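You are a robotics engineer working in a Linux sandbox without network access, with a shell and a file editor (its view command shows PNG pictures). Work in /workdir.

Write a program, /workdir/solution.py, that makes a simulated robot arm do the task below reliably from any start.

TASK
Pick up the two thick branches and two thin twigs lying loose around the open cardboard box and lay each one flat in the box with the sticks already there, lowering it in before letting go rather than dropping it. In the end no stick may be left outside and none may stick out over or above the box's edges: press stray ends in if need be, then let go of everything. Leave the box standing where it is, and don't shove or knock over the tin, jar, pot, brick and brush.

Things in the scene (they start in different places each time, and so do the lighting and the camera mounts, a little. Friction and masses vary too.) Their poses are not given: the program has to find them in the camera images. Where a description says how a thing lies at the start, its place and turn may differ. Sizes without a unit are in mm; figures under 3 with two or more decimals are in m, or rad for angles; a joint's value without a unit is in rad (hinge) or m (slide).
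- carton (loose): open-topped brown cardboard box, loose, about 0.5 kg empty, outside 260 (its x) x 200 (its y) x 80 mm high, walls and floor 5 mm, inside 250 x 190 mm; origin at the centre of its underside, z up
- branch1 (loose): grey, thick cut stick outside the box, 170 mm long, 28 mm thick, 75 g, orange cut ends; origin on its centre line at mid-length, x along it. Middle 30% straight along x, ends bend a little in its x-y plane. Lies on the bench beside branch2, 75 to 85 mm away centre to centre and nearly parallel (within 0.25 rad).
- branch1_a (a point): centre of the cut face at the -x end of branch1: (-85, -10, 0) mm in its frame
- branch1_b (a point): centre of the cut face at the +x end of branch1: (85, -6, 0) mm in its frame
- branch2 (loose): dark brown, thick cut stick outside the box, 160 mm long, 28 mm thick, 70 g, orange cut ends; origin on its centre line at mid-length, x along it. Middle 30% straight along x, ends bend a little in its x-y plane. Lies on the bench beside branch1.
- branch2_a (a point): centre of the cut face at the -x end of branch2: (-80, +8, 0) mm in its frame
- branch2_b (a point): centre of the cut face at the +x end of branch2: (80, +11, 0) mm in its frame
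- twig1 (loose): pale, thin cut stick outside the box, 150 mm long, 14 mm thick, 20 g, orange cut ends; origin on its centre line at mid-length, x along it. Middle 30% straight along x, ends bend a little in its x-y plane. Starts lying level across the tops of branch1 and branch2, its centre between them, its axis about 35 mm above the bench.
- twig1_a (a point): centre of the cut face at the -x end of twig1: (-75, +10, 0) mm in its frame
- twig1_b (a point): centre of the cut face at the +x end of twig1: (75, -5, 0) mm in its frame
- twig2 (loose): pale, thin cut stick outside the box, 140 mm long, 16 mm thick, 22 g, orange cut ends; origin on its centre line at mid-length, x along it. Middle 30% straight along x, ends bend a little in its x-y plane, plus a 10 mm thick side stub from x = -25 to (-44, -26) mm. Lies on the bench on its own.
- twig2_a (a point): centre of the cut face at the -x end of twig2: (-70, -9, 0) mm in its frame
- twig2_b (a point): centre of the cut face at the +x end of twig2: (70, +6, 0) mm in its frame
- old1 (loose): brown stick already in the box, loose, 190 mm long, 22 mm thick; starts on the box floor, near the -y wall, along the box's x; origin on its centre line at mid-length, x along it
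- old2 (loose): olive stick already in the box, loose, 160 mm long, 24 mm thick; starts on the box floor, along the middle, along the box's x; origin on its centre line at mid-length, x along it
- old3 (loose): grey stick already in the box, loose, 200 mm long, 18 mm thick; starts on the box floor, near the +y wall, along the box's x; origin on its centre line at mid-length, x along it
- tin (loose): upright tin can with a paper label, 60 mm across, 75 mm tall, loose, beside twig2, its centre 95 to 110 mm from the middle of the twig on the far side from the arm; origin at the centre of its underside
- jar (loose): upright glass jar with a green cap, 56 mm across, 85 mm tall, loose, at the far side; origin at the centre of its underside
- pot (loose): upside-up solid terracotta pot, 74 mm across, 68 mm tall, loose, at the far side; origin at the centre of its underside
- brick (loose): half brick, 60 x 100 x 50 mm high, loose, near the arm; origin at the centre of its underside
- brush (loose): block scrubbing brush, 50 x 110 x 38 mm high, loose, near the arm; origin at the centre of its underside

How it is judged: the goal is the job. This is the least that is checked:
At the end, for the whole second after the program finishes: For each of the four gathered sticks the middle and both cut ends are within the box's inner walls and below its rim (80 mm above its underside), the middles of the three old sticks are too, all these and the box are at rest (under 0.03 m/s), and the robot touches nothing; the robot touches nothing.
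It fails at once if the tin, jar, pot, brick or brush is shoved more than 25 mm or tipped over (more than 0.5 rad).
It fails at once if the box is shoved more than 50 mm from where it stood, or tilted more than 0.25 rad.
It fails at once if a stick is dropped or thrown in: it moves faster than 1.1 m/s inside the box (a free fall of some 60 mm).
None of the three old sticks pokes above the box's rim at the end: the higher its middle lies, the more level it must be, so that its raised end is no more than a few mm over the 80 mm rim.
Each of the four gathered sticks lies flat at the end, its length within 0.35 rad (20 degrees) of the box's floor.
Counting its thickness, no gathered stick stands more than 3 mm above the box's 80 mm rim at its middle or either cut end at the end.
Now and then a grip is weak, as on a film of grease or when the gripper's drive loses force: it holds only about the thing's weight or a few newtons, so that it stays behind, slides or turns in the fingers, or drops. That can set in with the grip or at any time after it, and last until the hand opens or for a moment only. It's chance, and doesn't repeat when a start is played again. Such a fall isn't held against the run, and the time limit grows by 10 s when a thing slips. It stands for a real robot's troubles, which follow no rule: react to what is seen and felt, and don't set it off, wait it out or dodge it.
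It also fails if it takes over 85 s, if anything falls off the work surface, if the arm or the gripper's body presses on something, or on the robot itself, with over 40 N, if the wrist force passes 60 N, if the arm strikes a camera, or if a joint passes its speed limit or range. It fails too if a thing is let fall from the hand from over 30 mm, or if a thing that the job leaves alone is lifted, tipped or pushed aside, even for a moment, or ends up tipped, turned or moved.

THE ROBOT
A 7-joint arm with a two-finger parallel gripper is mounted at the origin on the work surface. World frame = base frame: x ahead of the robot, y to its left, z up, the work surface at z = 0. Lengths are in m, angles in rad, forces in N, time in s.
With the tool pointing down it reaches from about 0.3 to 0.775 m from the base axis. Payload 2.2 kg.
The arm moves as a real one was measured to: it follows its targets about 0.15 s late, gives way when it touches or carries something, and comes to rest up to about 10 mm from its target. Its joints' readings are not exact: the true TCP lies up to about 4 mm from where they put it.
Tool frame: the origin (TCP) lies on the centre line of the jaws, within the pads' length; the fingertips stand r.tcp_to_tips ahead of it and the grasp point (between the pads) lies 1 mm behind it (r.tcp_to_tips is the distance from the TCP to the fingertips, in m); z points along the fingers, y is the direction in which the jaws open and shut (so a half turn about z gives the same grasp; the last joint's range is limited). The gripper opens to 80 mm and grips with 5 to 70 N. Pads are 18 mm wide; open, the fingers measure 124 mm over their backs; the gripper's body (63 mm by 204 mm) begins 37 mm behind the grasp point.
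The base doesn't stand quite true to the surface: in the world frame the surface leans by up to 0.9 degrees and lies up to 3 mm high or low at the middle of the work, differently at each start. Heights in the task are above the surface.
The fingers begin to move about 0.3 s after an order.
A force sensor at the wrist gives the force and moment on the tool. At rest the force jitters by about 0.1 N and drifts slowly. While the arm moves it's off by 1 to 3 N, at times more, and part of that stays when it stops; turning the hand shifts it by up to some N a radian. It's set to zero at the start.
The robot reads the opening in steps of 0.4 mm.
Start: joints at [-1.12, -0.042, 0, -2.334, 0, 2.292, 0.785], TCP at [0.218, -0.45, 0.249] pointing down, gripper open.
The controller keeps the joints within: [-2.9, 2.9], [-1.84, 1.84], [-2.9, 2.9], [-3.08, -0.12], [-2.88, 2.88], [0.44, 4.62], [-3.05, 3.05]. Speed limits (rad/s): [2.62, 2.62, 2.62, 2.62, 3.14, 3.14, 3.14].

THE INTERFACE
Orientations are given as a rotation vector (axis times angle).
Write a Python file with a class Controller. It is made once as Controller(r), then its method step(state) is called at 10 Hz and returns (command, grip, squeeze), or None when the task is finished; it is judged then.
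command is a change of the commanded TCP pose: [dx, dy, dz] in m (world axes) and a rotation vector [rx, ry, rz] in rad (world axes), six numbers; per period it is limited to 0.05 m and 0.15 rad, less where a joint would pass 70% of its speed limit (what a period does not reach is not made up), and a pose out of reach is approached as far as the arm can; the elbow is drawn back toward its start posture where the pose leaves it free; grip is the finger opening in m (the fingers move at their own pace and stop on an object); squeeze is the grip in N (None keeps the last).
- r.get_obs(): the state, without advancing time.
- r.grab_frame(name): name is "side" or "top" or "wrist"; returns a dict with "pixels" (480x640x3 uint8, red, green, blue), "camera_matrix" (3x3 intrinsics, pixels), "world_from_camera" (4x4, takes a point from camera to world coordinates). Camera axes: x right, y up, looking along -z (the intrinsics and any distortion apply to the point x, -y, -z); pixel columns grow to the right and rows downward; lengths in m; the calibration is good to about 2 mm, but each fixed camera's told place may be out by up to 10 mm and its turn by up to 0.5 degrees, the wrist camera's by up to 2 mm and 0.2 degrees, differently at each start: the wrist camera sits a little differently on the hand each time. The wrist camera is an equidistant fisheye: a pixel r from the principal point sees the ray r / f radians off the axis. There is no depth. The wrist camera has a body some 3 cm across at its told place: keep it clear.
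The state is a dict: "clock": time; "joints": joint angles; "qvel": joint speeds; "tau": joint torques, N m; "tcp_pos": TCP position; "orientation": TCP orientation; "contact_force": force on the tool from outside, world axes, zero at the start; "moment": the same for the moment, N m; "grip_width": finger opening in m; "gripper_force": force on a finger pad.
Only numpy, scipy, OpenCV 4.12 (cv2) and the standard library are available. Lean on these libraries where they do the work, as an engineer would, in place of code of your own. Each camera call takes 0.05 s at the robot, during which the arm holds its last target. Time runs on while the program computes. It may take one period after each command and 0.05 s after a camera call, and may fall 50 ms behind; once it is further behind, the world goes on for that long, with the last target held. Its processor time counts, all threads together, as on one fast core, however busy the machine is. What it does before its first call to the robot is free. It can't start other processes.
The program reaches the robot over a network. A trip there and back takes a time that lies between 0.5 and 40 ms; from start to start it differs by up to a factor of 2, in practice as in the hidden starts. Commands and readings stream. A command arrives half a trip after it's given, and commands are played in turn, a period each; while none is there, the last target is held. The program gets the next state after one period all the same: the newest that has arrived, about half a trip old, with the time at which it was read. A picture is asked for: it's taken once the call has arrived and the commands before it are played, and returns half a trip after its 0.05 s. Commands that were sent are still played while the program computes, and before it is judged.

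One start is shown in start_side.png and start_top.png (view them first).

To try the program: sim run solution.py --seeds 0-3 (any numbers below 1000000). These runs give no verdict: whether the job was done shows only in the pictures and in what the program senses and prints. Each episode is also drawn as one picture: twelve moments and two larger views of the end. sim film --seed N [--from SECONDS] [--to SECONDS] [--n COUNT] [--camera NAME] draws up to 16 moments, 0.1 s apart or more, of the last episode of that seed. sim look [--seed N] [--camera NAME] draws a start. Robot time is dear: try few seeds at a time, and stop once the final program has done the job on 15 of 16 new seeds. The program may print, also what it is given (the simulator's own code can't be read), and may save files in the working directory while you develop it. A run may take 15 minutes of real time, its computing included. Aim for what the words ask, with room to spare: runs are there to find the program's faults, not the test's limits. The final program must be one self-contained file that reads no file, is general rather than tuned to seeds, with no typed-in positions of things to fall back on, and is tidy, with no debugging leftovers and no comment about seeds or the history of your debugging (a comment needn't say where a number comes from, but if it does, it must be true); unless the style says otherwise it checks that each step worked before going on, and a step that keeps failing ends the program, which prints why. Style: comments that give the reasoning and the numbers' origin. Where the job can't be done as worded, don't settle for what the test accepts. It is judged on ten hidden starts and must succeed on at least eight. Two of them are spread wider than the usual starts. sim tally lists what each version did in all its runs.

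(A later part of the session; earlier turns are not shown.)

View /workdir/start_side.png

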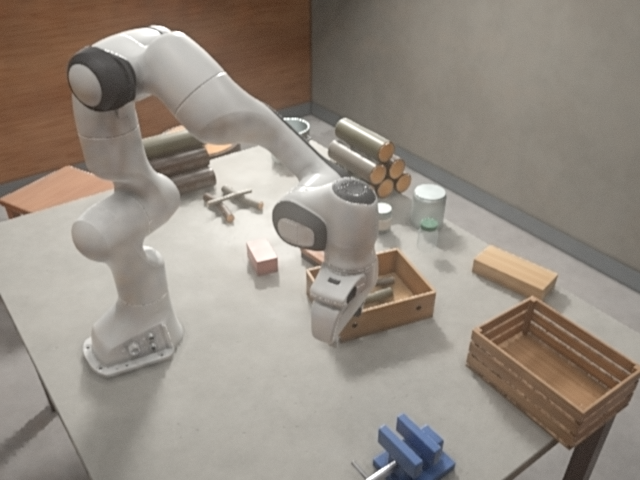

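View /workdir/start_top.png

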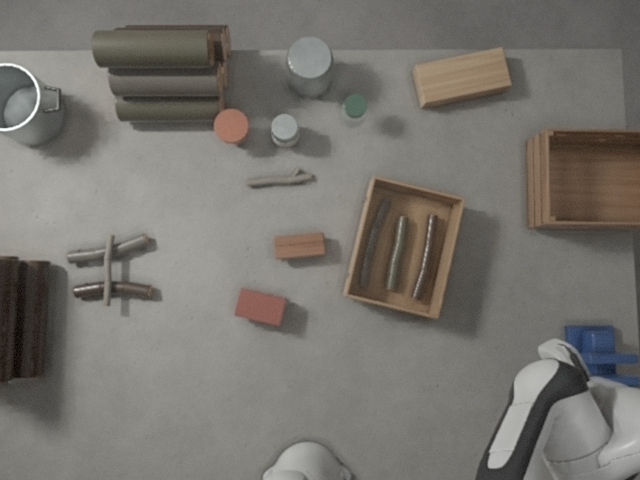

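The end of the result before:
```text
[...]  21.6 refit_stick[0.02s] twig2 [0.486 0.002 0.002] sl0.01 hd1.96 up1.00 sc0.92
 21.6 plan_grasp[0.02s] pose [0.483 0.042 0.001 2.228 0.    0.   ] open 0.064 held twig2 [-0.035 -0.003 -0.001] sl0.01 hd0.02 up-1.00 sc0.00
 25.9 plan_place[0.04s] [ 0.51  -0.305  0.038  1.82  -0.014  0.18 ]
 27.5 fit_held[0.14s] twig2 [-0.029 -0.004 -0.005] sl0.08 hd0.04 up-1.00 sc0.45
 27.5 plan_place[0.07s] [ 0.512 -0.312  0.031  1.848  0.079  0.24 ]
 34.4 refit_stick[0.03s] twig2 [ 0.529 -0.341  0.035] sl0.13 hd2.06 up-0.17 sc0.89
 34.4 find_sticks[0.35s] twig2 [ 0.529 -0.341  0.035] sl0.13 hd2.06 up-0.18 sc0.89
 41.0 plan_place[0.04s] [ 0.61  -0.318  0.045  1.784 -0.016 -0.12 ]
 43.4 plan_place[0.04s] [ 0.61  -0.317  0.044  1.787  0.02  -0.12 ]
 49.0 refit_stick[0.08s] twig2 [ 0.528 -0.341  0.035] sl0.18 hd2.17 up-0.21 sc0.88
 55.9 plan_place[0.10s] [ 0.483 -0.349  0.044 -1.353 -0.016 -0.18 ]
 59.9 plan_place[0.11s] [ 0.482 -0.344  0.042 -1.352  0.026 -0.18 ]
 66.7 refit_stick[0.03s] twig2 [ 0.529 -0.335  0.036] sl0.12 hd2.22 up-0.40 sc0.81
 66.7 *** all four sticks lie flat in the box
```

```bash
cd /workdir/dev; cat > d8.py <<'E'
from lib import *
ims=[];seen=set()
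for f in sorted(glob.glob('/workdir/data/**/run_*.pkl',recursive=True)):
    k=f[-9:-4]
    if k in seen: continue
    R=pickle.load(open(f,'rb'))
    if any('INJECT' in s and float(s[:5])<20 for s in R['said']): continue
    box=None
    for name,a,o,t in R['calls']:
        if name=='fit_box' and box is None: box=de(R,o)[0]; v0=de(R,a[0])
        if name=='find_sticks' and a[4] and box:
            v=de(R,a[0][0]); seen.add(k)
            g=np.stack(np.meshgrid(np.arange(-.125,.125,.001),np.arange(.095,-.095,-.001),[.017]),-1)[:,:,0]
            im=v.read(v.im,carry_points(g,box.pos,rot_z(box.yaw)),0).copy()
            for y in (25,95,165): cv2.line(im,(0,y),(250,y),(0,255,255),1)
            cv2.putText(im,k,(2,12),0,.4,(255,255,255)); ims.append(im); break
mosaic(ims,5,f=1.5)
E
python3 d8.py
```

View /workdir/pics/c.png

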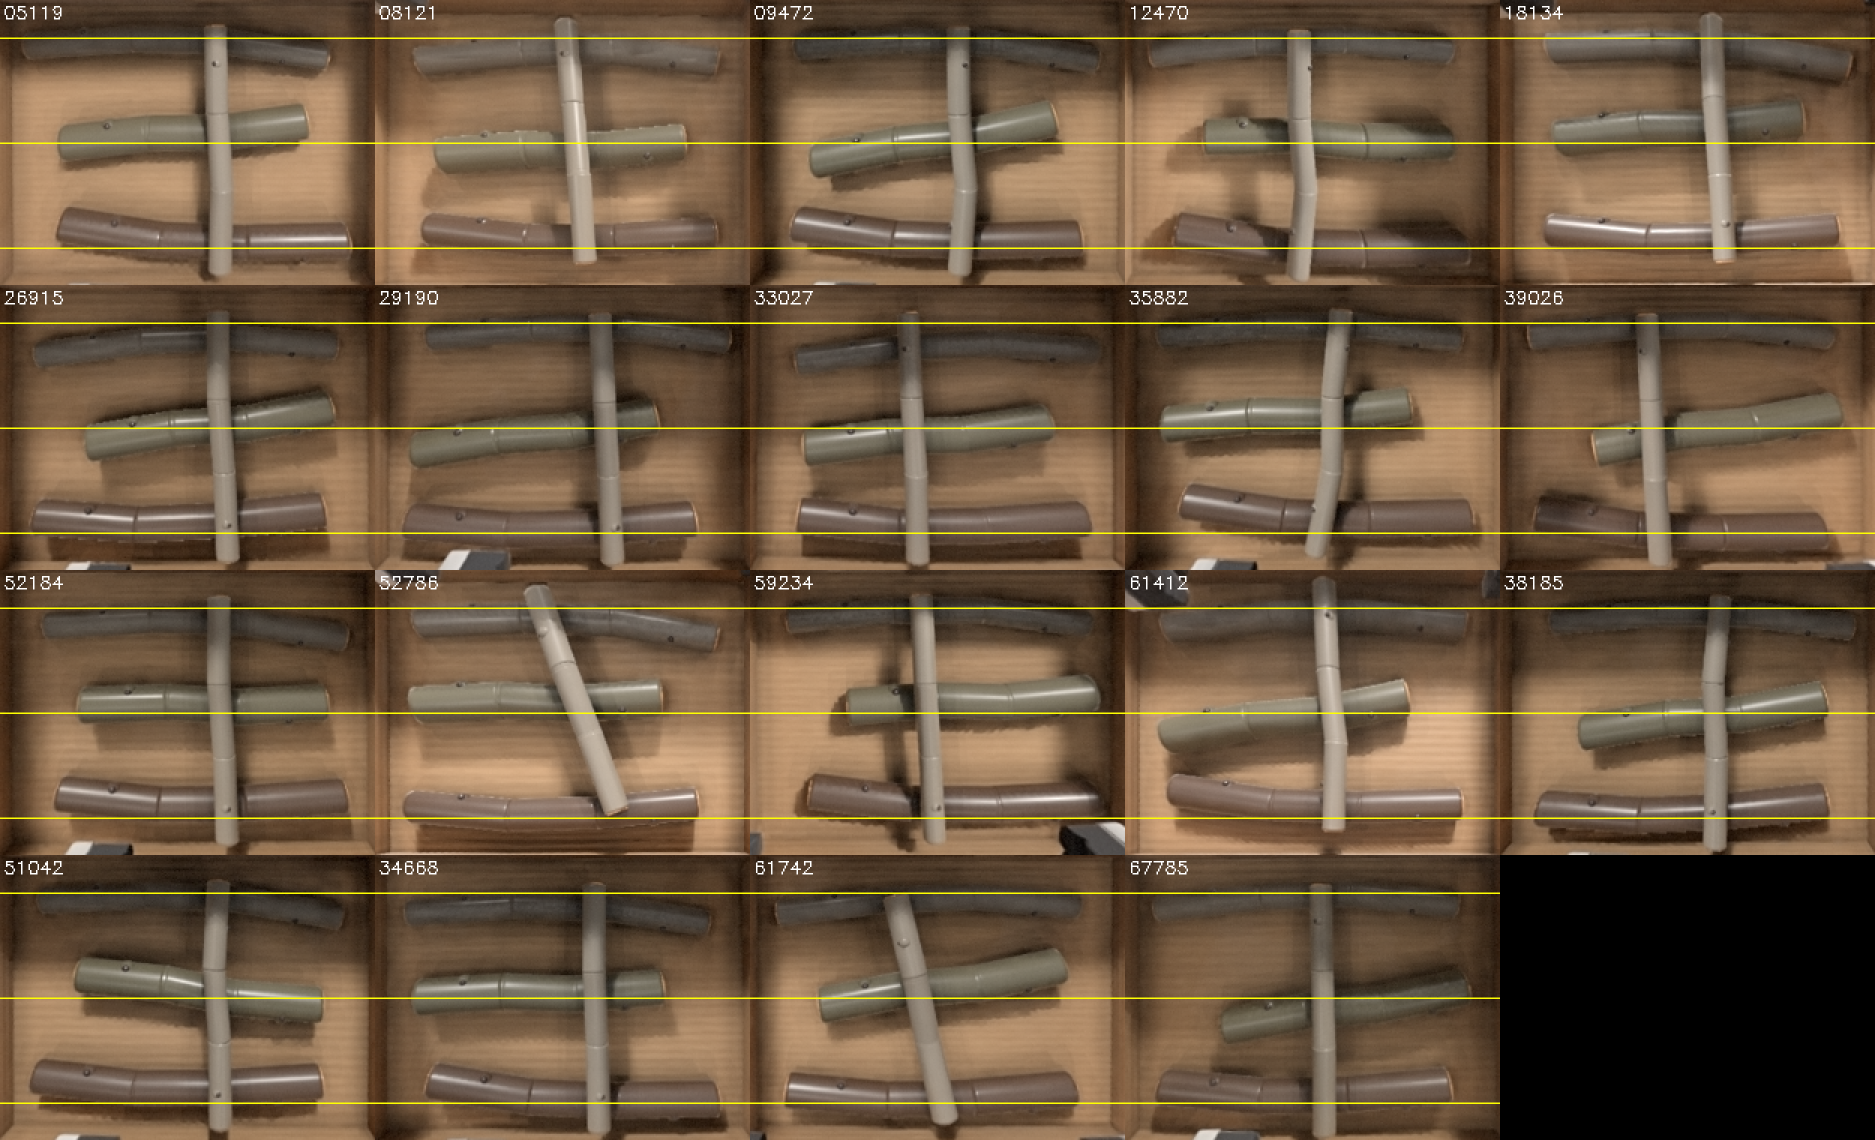

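```bash
cd /workdir && cat > /tmp/e.py <<'E'
import sys; sys.path.insert(0,'/workdir/dev')
from ed import Ed
e=Ed()
e.rep('''    end of its body over the near wall.

''','''    end of its body over the near wall.

    A twig barely spans the outer old sticks (seen about 122 mm apart), and if it misses one it
    seesaws over the middle one at some 0.35 rad. So its end goes 12 mm from the -y wall, which
    puts its weight between the two thickest old sticks.

''')
e.rep('''    x, skew, roll, raised, flip = combinations(
        np.arange(-0.088, 0.089, 0.004), [-0.5, -0.3, -0.15, 0, 0.15, 0.3, 0.5],
''','''    shifts = [0] if kind.thick else [kind.length / 2 + 0.012 - (BOX_HALF[1] - BOX_WALL), 0]
    x, y, skew, roll, raised, flip = combinations(
        np.arange(-0.088, 0.089, 0.004), shifts, [-0.5, -0.3, -0.15, 0, 0.15, 0.3, 0.5],
''')
e.rep("    target = box.pos + x[:, None] * rot_z(box.yaw)[:, 0]\n","    target = carry_points(np.c_[x, y, 0 * x], box.pos, rot_z(box.yaw))\n")
e.rep("            + 6 * (runs_off & kind.thick))","            + 6 * (runs_off & kind.thick) + 10 * (y != shifts[0]))")
e.rep('''        Other sticks in the box can score up to 0.8 in its place. Such fits lie along the box, as
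        the old sticks do, or make up for the wrong size by sloping or sinking into the floor.
''','''        An old stick, lying along the box, can score up to 0.8 in its place, and the other twig
        about 0.7. Such fits tend to make up for the wrong size by sloping or sinking.
''')
e.between("        inside = self.outside(spine).max() < 0","\n\n# -----",'''        if self.outside(spine).max() > 0:
            return 0.65
        if abs(wrap(heading(stick.direction()) - self.yaw, np.pi)) < 0.6:
            return 0.81
        return 0.65 if self.holds(stick) else 0.72
''')
e.save()
E
python3 /tmp/e.py; cd dev; sed -i "s#data/run_\*.pkl')):#data/run_*.pkl')+glob.glob('/workdir/data/old3/run_*.pkl')):#; s#'x',X(n),#'x',X(n),'y',round(1000*((a[0].out_of_frame(n[:3],tool_axes(n)).pos-b.pos)@rot_z(b.yaw))[1]),#" d3.py; python3 d3.py | grep twig; grep twig2 ../data/old3/run_35882.txt | tail -4 | cut -c1-140
```

```text
old3/run_12470.pkl 10.8 0.09s twig1 x -11 y -8 z 0.036 skew 0.10 roll 0.06 was -11 others []
old3/run_12470.pkl 13.2 0.08s twig1 x -11 y -8 z 0.036 skew 0.09 roll 0.06 was -11 others []
old3/run_12470.pkl 26.6 0.13s twig2 x 30 y -13 z 0.037 skew -0.05 roll 0.18 was 25 others [-10]
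old3/run_12470.pkl 28.4 0.10s twig2 x 25 y -13 z 0.040 skew 0.01 roll -0.12 was 25 others [-10]
old3/run_15872.pkl 11.1 0.07s twig1 x -11 y -8 z 0.036 skew 0.10 roll 0.06 was -11 others []
old3/run_15872.pkl 13.2 0.07s twig1 x -11 y -8 z 0.036 skew 0.10 roll 0.06 was -11 others []
old3/run_15872.pkl 23.7 0.07s twig2 x -27 y -13 z 0.041 skew 0.01 roll 0.12 was -27 others [34]
old3/run_15872.pkl 25.0 0.07s twig2 x -17 y -13 z 0.037 skew 0.06 roll 0.12 was -17 others [33]
old3/run_35882.pkl 9.2 0.07s twig1 x -11 y -8 z 0.036 skew 0.10 roll 0.06 was -11 others []
old3/run_35882.pkl 11.8 0.07s twig1 x -11 y -8 z 0.037 skew 0.09 roll 0.06 was -11 others []
old3/run_35882.pkl 24.1 0.07s twig2 x 31 y -13 z 0.037 skew -0.05 roll -0.18 was 31 others [-10]
old3/run_35882.pkl 25.9 0.09s twig2 x 32 y -13 z 0.035 skew 0.03 roll -0.24 was 32 others [-10]
old3/run_38204.pkl 7.5 0.08s twig1 x 11 y -8 z 0.036 skew 0.25 roll 0.06 was 11 others []
old3/run_38204.pkl 22.3 0.07s twig2 x 9 y -13 z 0.037 skew -0.05 roll 0.00 was 9 others [-65]
old3/run_38204.pkl 25.0 0.07s twig2 x 8 y -13 z 0.036 skew -0.01 roll 0.00 was 8 others [-66]
old3/run_46975.pkl 7.8 0.07s twig1 x 11 y -8 z 0.036 skew 0.25 roll 0.06 was 11 others []
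old3/run_46975.pkl 9.5 0.07s twig1 x 11 y -8 z 0.036 skew 0.25 roll 0.06 was 11 others []
old3/run_46975.pkl 25.7 0.07s twig2 x 8 y -13 z 0.039 skew -0.11 roll 0.00 was 8 others []
old3/run_46975.pkl 28.0 0.06s twig2 x 8 y -13 z 0.041 skew -0.12 roll 0.00 was 8 others []
old3/run_51042.pkl 7.5 0.07s twig1 x 11 y -8 z 0.036 skew 0.10 roll -0.06 was 11 others []
old3/run_51042.pkl 10.2 0.07s twig1 x 12 y -8 z 0.039 skew 0.09 roll -0.06 was 12 others []
old3/run_51042.pkl 22.8 0.07s twig2 x -27 y -13 z 0.040 skew 0.01 roll 0.12 was -27 others [19]
old3/run_51042.pkl 23.8 0.07s twig2 x -24 y -13 z 0.041 skew 0.07 roll 0.12 was -24 others [19]
run_34668.pkl 12.6 0.07s twig1 x 11 y -8 z 0.036 skew 0.10 roll -0.06 was 11 others []
run_34668.pkl 14.9 0.07s twig1 x 10 y -8 z 0.037 skew 0.09 roll 0.00 was 10 others []
run_34668.pkl 27.4 0.07s twig2 x -12 y -13 z 0.037 skew -0.11 roll 0.06 was -16 others [22]
run_34668.pkl 28.8 0.07s twig2 x -13 y -13 z 0.038 skew -0.09 roll 0.06 was -16 others [22]
run_61742.pkl 10.2 0.06s twig2 x -9 y -13 z 0.037 skew -0.05 roll 0.00 was -9 others []
run_61742.pkl 11.8 0.06s twig2 x -9 y -13 z 0.041 skew -0.02 roll 0.00 was -9 others []
run_61742.pkl 25.6 0.09s twig1 x 25 y -8 z 0.037 skew 0.10 roll -0.18 was 25 others [-14]
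run_61742.pkl 27.8 0.08s twig1 x 27 y -8 z 0.036 skew 0.11 roll -0.18 was 27 others [-14]
run_67785.pkl 11.0 0.07s twig1 x -11 y -8 z 0.036 skew 0.10 roll 0.06 was -11 others []
run_67785.pkl 13.3 0.07s twig1 x 12 y -8 z 0.036 skew 0.09 roll -0.06 was 12 others []
run_67785.pkl 25.9 0.07s twig2 x -35 y -13 z 0.037 skew 0.02 roll 0.18 was -35 others [8]
run_67785.pkl 27.5 0.11s twig2 x -35 y -13 z 0.030 skew 0.04 roll 0.24 was -35 others [7]
 31.6 find_sticks[0.19s] twig2 [0.488 0.379 0.038] sl0.01 hd-1.67 up0.25 sc0.90
 41.6 refit_stick[0.08s] twig2 [0.48  0.384 0.045] sl0.17 hd-1.57 up0.50 sc-0.10
 41.6 find_sticks[0.35s] twig2 [0.476 0.368 0.034] sl0.28 hd-1.17 up-0.51 sc0.71
 57.3 refit_stick[0.07s] twig2 [0.477 0.366 0.033] sl0.23 hd-1.16 up-0.59 sc0.74
```

```bash
cd /workdir/dev; python3 - <<'E'
from lib import *
for f in sorted(glob.glob('/workdir/data/**/run_*.pkl',recursive=True)):
    R=pickle.load(open(f,'rb')); box=None; h=None; out=[]
    for name,a,o,t in R['calls']:
        if name=='fit_box': box=de(R,o)[0]
        if name=='fit_held': h=(de(R,a[1]),de(R,o))
        if name=='find_sticks' and a[4] and h and o:
            ex=[x for x in a[5:] if x is not None]
            if ex and ex[0][1]==h[0].kind.name:
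                ex=de(R,ex[0]); s=de(R,o)[0]; Y=lambda p:1000*((p-box.pos)@rot_z(box.yaw))[1]
                if not s.kind.thick: out.append('%s plan %.0f fit %.0f (%.2f) laid y %.0f found %.0f skew %.2f'%(s.kind.name,1e3*h[0].pos[0],1e3*h[1].pos[0],h[1].score,Y(ex.pos),Y(s.pos),wrap(heading(s.direction())-box.yaw-np.pi/2,np.pi)))
                h=None
    print(f[14:],' | '.join(sorted(out)))
E
```

```text
old/run_05119.pkl twig1 plan 0 fit -3 (0.88) laid y -0 found 2 skew 0.03 | twig2 plan -28 fit -35 (0.50) laid y 1 found 1 skew 0.03
old/run_08121.pkl twig1 plan 0 fit -2 (0.86) laid y -1 found -1 skew 0.09 | twig2 plan 21 fit -9 (0.49) laid y -5 found 28 skew -0.34
old/run_09472.pkl twig1 plan 0 fit -2 (0.95) laid y 0 found 1 skew 0.01 | twig2 plan -21 fit -23 (0.53) laid y 1 found 2 skew 0.05
old/run_12470.pkl twig1 plan 0 fit -2 (0.95) laid y -1 found -1 skew -0.00 | twig2 plan -21 fit -21 (0.72) laid y -1 found -3 skew 0.00
old/run_18134.pkl twig1 plan 0 fit -2 (0.89) laid y -1 found -1 skew 0.06 | twig2 plan -35 fit -20 (0.78) laid y -1 found 11 skew 0.04
old/run_26915.pkl twig1 plan 0 fit -3 (0.89) laid y -0 found 1 skew 0.04 | twig2 plan -0 fit -1 (0.83) laid y 1 found 2 skew -0.00
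old/run_29190.pkl twig1 plan 0 fit -2 (0.91) laid y -2 found -0 skew 0.05 | twig2 plan -28 fit -31 (0.57) laid y -0 found 2 skew -0.01
old/run_33027.pkl twig1 plan 0 fit -3 (0.90) laid y -0 found 0 skew 0.03 | twig2 plan 28 fit 29 (0.65) laid y 0 found 2 skew 0.01
old/run_35882.pkl twig1 plan 0 fit -2 (0.93) laid y 1 found 3 skew -0.06 | twig2 plan 21 fit 23 (0.57) laid y 1 found 2 skew 0.30
old/run_38185.pkl 
old/run_39026.pkl twig1 plan 0 fit -2 (0.92) laid y -0 found -1 skew 0.05 | twig2 plan 21 fit 16 (0.92) laid y -0 found -1 skew -0.20
old/run_46975.pkl 
old/run_52184.pkl twig1 plan 0 fit -2 (0.92) laid y -0 found 0 skew 0.04 | twig2 plan -35 fit -37 (0.52) laid y 1 found 2 skew 0.04
old/run_52786.pkl twig1 plan 0 fit -2 (0.85) laid y -2 found -2 skew -0.02 | twig2 plan -28 fit -33 (0.56) laid y -0 found 1 skew 0.35
old/run_59234.pkl twig1 plan 0 fit -1 (0.86) laid y 1 found 2 skew 0.06 | twig2 plan -14 fit -25 (0.63) laid y 1 found 6 skew 0.05
old/run_61412.pkl twig1 plan 0 fit -1 (0.83) laid y -0 found -1 skew 0.03 | twig2 plan 21 fit 23 (0.64) laid y 1 found -6 skew 0.41
old2/run_12470.pkl twig1 plan 0 fit -2 (0.97) laid y -1 found -2 skew -0.00 | twig2 plan -28 fit -33 (0.55) laid y -1 found 3 skew 0.28
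old2/run_18134.pkl twig2 plan -35 fit -30 (0.54) laid y 0 found 1 skew 0.16
old2/run_26915.pkl twig1 plan 0 fit -3 (0.90) laid y -0 found 1 skew 0.04 | twig2 plan 0 fit -3 (0.85) laid y 1 found 1 skew -0.03
old2/run_33027.pkl twig1 plan 0 fit -3 (0.93) laid y -0 found 0 skew 0.03
old2/run_35882.pkl twig1 plan 0 fit -2 (0.94) laid y 1 found 2 skew -0.01 | twig2 plan 21 fit 26 (0.55) laid y 0 found 3 skew 0.22
old2/run_38185.pkl twig1 plan 0 fit -1 (0.90) laid y 0 found 1 skew -0.02 | twig2 plan -28 fit -34 (0.38) laid y 1 found -7 skew -0.05
old2/run_46975.pkl twig2 plan -7 fit -4 (0.89) laid y 0 found 1 skew -0.03
old2/run_52184.pkl twig1 plan 0 fit -3 (0.91) laid y -0 found 0 skew 0.03 | twig2 plan -14 fit -16 (0.67) laid y -0 found -2 skew -0.05
old3/run_12470.pkl twig1 plan 0 fit -2 (0.96) laid y -1 found -1 skew -0.00 | twig2 plan -21 fit -26 (0.62) laid y -1 found -2 skew 0.00
old3/run_15872.pkl twig2 plan -28 fit -28 (0.50) laid y -1 found -6 skew 0.02
old3/run_35882.pkl twig1 plan 0 fit -2 (0.94) laid y 1 found 2 skew -0.01 | twig2 plan 21 fit 25 (0.59) laid y 1 found 3 skew 0.20
old3/run_38204.pkl twig2 plan -21 fit -25 (0.54) laid y 1 found 2 skew 0.29
old3/run_46975.pkl twig2 plan -7 fit -4 (0.93) laid y 1 found 2 skew -0.02
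old3/run_51042.pkl twig1 plan 0 fit -2 (0.93) laid y -0 found 1 skew 0.01 | twig2 plan -35 fit -39 (0.46) laid y 1 found 6 skew 0.02
run_34668.pkl twig1 plan 0 fit -2 (0.86) laid y -2 found -1 skew 0.03 | twig2 plan 7 fit 11 (0.67) laid y -1 found -1 skew 0.07
run_61742.pkl twig1 plan 0 fit -3 (0.85) laid y -2 found 2 skew 0.06 | twig2 plan 21 fit 22 (0.74) laid y -1 found -1 skew 0.22
run_67785.pkl twig1 plan 0 fit -3 (0.93) laid y -1 found -1 skew 0.02 | twig2 plan -35 fit -29 (0.45) laid y -1 found -3 skew 0.26
```

```bash
cd /workdir && cat > /tmp/e.py <<'E'
import sys; sys.path.insert(0,'/workdir/dev')
from ed import Ed
e=Ed()
e.rep('''        self.say("all four sticks lie flat in the box")
''','''        self.say("all four sticks are in the box; slopes: " + ", ".join(
            f"{kind.name} {stick.slope():.2f} rad" if stick.score else f"{kind.name} not confirmed"
            for kind, stick in self.sticks.items()))
''')
e.rep("found[0] if found else stick\n","found[0] if found else replace(stick, score=0.0)\n")
e.save()
E
python3 /tmp/e.py; awk 'length>100' solution.py; cp solution.py dev/v8.py; sim run solution.py --seeds 200-207 2>&1 | cut -c1-200 | grep -v 'drawn\|printed'; python3 dev/fin.py 200 201 202 203 204 205 206 207
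```

View /workdir/pics/c.png

```text
seed 200: ran (67.88 s, 3.57 s of it while the program computed)
  peaks (forces smoothed over 0.04 s; joint_speed as a share of its limit): {'wrist_N': 9.82, 'joint_speed': 0.42}
     66.1 s  all four sticks are in the box; slopes: twig1 0.02 rad, twig2 0.03 rad, branch1 0.01 rad, branch2 0.01 rad
seed 201: ran (64.07 s, 3.31 s of it while the program computed)
  peaks (forces smoothed over 0.04 s; joint_speed as a share of its limit): {'wrist_N': 5.65, 'joint_speed': 0.64}
     62.3 s  all four sticks are in the box; slopes: twig1 0.00 rad, twig2 0.01 rad, branch1 0.00 rad, branch2 0.00 rad
seed 202: ran (63.91 s, 3.54 s of it while the program computed)
  peaks (forces smoothed over 0.04 s; joint_speed as a share of its limit): {'wrist_N': 5.73, 'joint_speed': 0.41}
     62.1 s  all four sticks are in the box; slopes: twig1 0.03 rad, twig2 0.02 rad, branch1 0.00 rad, branch2 0.00 rad
seed 203: ran (46.78 s, 3.73 s of it while the program computed)
  peaks (forces smoothed over 0.04 s; joint_speed as a share of its limit): {'wrist_N': 7.85, 'joint_speed': 0.41}
     21.8 s  twig2: the grip is weak, gripping again
     45.2 s  giving up: can't find branch2
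seed 204: ran (63.68 s, 2.93 s of it while the program computed)
  peaks (forces smoothed over 0.04 s; joint_speed as a share of its limit): {'wrist_N': 7.7, 'joint_speed': 0.39}
     62.0 s  all four sticks are in the box; slopes: twig1 0.09 rad, twig2 0.06 rad, branch1 0.01 rad, branch2 0.00 rad
seed 205: ran (64.89 s, 3.12 s of it while the program computed)
  peaks (forces smoothed over 0.04 s; joint_speed as a share of its limit): {'wrist_N': 5.99, 'joint_speed': 0.48}
     63.1 s  all four sticks are in the box; slopes: twig1 0.03 rad, twig2 0.01 rad, branch1 0.02 rad, branch2 0.06 rad
seed 206: ran (67.33 s, 3.84 s of it while the program computed)
  peaks (forces smoothed over 0.04 s; joint_speed as a share of its limit): {'wrist_N': 4.8, 'joint_speed': 0.48}
     65.4 s  all four sticks are in the box; slopes: twig2 0.03 rad, twig1 0.03 rad, branch1 0.04 rad, branch2 0.04 rad
seed 207: ran (65.23 s, 2.97 s of it while the program computed)
  peaks (forces smoothed over 0.04 s; joint_speed as a share of its limit): {'wrist_N': 5.0, 'joint_speed': 0.44}
     63.5 s  all four sticks are in the box; slopes: twig1 0.02 rad, twig2 0.01 rad, branch1 0.02 rad, branch2 0.00 rad
8 run
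```

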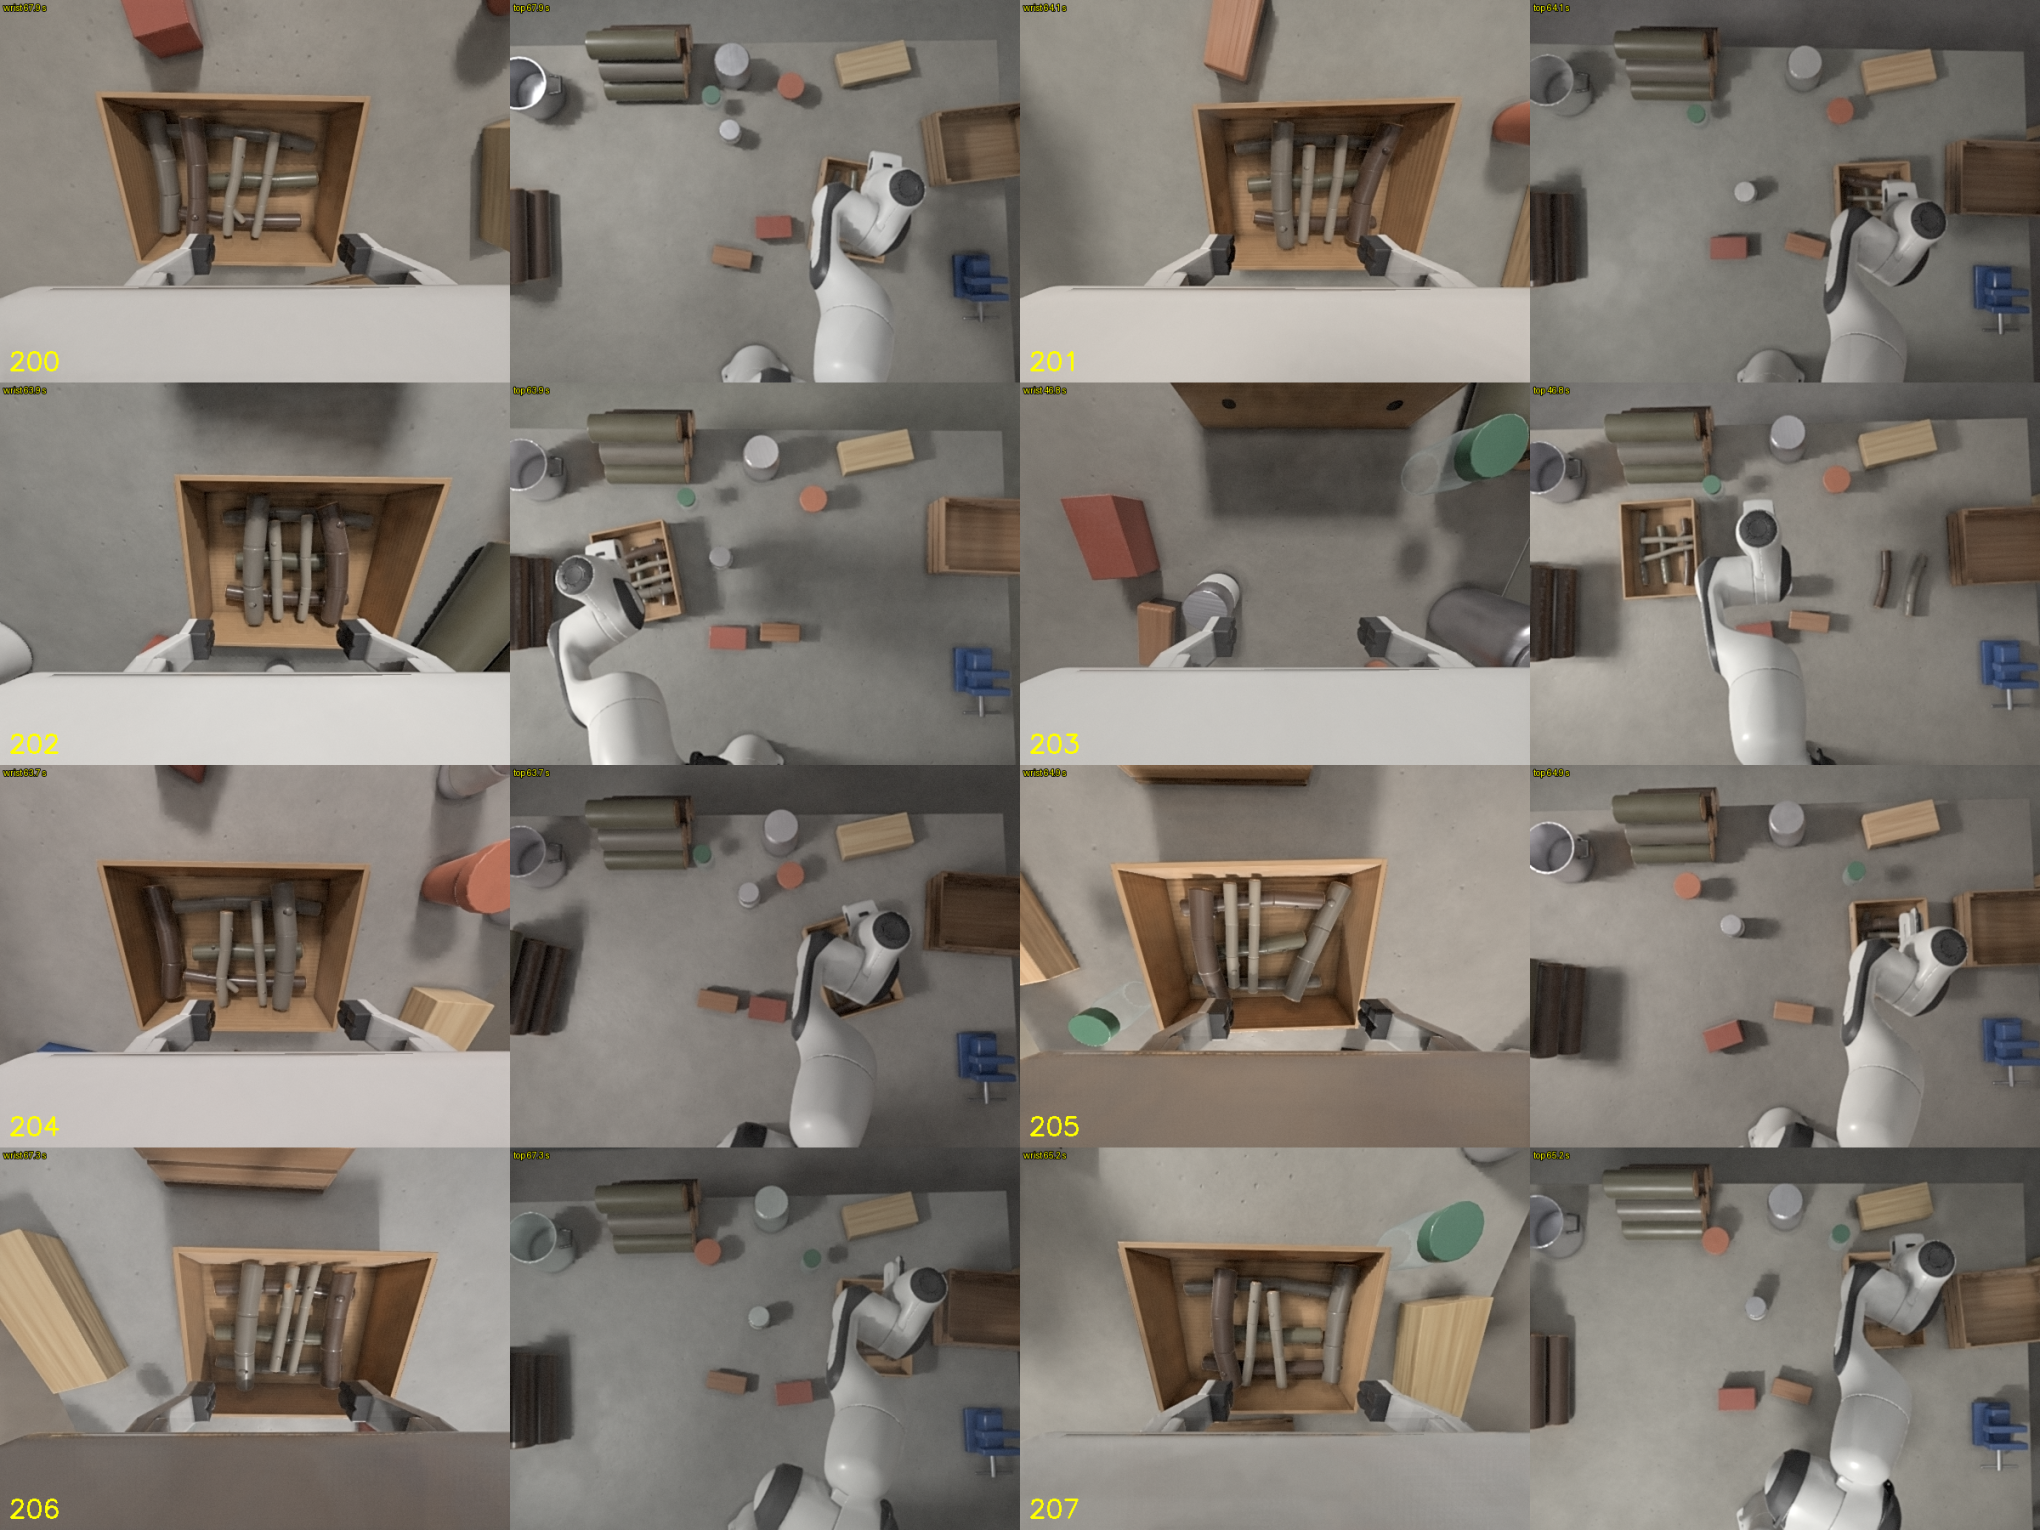

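```bash
cd /workdir; mkdir -p data/old4; mv data/run_* data/old4/; python3 dev/mk.py; sim run dev/run.py --seeds 203 2>&1 | cut -c1-200 | grep -v drawn; k=$(ls data/run_*.txt | grep -o '[0-9]\{5\}'); grep find_sticks data/run_$k.txt | cut -c1-250; cd dev; sed -i 's/name,a,o,t=\[c for c in R\[.calls.\] if c\[0\]==.find_sticks.\]\[0\]/name,a,o,t=[c for c in R["calls"] if c[0]=="find_sticks" and not c[1][4]][int(k[6:] or 0)]/; s/R=load(k)/R=load(k[:5])/; s/,short(f))/,short(f),"warm %.3f"%np.median(view.read(view.warm, f.spine()[2:19], 0)))/' d1.py; python3 d1.py $k ${k}_2 | grep -v twig
```

View /workdir/pics/c.png

```text
seed 203: ran (43.79 s, 3.59 s of it while the program computed)
  peaks (forces smoothed over 0.04 s; joint_speed as a share of its limit): {'wrist_N': 7.82, 'joint_speed': 0.38}
  printed:
     42.2 s  giving up: can't find branch2
    rec 84810
1 run
  1.9 find_sticks[0.88s] twig1 [ 0.476 -0.36   0.042] sl0.01 hd1.14 up1.00 sc0.96 ; branch1 [ 0.489 -0.314  0.005] sl0.02 hd2.97 up1.00 sc0.83
 15.5 find_sticks[0.25s] twig1 [0.581 0.296 0.036] sl0.02 hd1.78 up1.00 sc0.91
 17.3 find_sticks[0.50s] twig2 [ 0.574 -0.055  0.01 ] sl0.02 hd-1.63 up1.00 sc0.87
 30.2 find_sticks[0.36s] twig2 [0.619 0.294 0.038] sl0.00 hd-1.33 up0.26 sc0.86
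 32.9 find_sticks[0.12s] 
 33.6 find_sticks[0.15s] 
 34.5 find_sticks[0.14s] 
 35.8 find_sticks[0.13s] 
 37.1 find_sticks[0.13s] 
 38.5 find_sticks[0.10s] 
 39.5 find_sticks[0.15s] 
 40.6 find_sticks[0.22s] 
 41.5 find_sticks[0.25s] 
 42.2 find_sticks[0.25s] 
84810 [ 0.468 -0.296  0.   ]
False 0.55 [ 0.46  -0.392] 1.05
False 0.46 [ 0.48  -0.316] 2.93
False 0.34 [ 0.564 -0.32 ] 0.21
False 0.34 [ 0.492 -0.316] 1.26
False 0.33 [ 0.452 -0.4  ] 2.93
True 0.57 [ 0.524 -0.32 ] 0.0
     [ 0.509 -0.322  0.014] branch1 [ 0.506 -0.316  0.014] sl0.01 hd3.00 up1.00 sc0.59  ->  branch1 [ 0.489 -0.314  0.005] sl0.02 hd2.97 up1.00 sc0.83 warm 0.117
     [ 0.505 -0.322  0.014] branch2 [ 0.49  -0.316  0.024] sl0.03 hd-0.16 up0.98 sc0.66  ->  branch2 [ 0.489 -0.316  0.018] sl0.02 hd-0.17 up0.98 sc0.85 warm 0.112
     [ 0.497 -0.316  0.014] branch2 [ 0.496 -0.32   0.013] sl0.01 hd-3.02 up1.00 sc0.56  ->  branch2 [ 0.493 -0.322  0.007] sl0.00 hd-2.99 up1.00 sc0.56 warm 0.118
True 0.49 [ 0.46  -0.388] 1.05
True 0.48 [ 0.444 -0.304] 2.72
     [ 0.469 -0.318  0.014] branch1 [ 0.463 -0.308  0.021] sl0.00 hd2.87 up1.00 sc0.53  ->  branch1 [ 0.489 -0.314  0.006] sl0.01 hd2.97 up1.00 sc0.82 warm 0.117
     [ 0.458 -0.313  0.014] branch2 [ 0.461 -0.308  0.019] sl0.00 hd-0.27 up1.00 sc0.55  ->  branch2 [ 0.463 -0.31   0.01 ] sl0.00 hd-0.26 up1.00 sc0.52 warm 0.112
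True 0.27 [ 0.512 -0.34 ] 0.42
True 0.27 [ 0.48  -0.416] 0.21
84810_2 [ 0.464 -0.38   0.007]
False 0.67 [ 0.48  -0.324] 2.93
False 0.56 [ 0.448 -0.4  ] 2.93
False 0.38 [ 0.564 -0.332] 0.0
False 0.37 [ 0.528 -0.428] 2.72
False 0.35 [ 0.404 -0.296] 2.72
True 0.74 [ 0.484 -0.324] 2.93
     [ 0.487 -0.322  0.021] branch1 [ 0.486 -0.318  0.017] sl0.01 hd3.00 up1.00 sc0.57  ->  branch1 [ 0.489 -0.313  0.003] sl0.01 hd2.98 up1.00 sc0.80 warm 0.266
     [ 0.487 -0.322  0.021] branch2 [ 0.491 -0.32   0.019] sl0.01 hd-0.13 up1.00 sc0.63  ->  branch2 [ 0.49  -0.319  0.014] sl0.01 hd-0.15 up1.00 sc0.79 warm 0.265
True 0.45 [ 0.568 -0.328] 0.0
     [ 0.516 -0.325  0.021] branch1 [ 0.504 -0.321  0.02 ] sl0.01 hd3.08 up1.00 sc0.47  ->  branch1 [ 0.49  -0.313  0.003] sl0.01 hd2.99 up1.00 sc0.80 warm 0.266
     [ 0.512 -0.325  0.021] branch2 [ 0.491 -0.323  0.024] sl0.01 hd-0.10 up1.00 sc0.59  ->  branch2 [ 0.49  -0.318  0.014] sl0.01 hd-0.12 up1.00 sc0.69 warm 0.219
True 0.37 [ 0.408 -0.296] 2.72
     [ 0.458 -0.316  0.021] branch1 [ 0.481 -0.32   0.018] sl0.01 hd2.89 up1.00 sc0.45  ->  branch1 [ 0.489 -0.313  0.003] sl0.01 hd2.98 up1.00 sc0.79 warm 0.266
     [ 0.458 -0.316  0.021] branch2 [ 0.471 -0.317  0.021] sl0.00 hd-0.21 up1.00 sc0.44  ->  branch2 [ 0.49  -0.319  0.013] sl0.00 hd-0.16 up1.00 sc0.84 warm 0.281
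True 0.34 [ 0.444 -0.4  ] 2.93
True 0.24 [ 0.488 -0.344] 2.51
```

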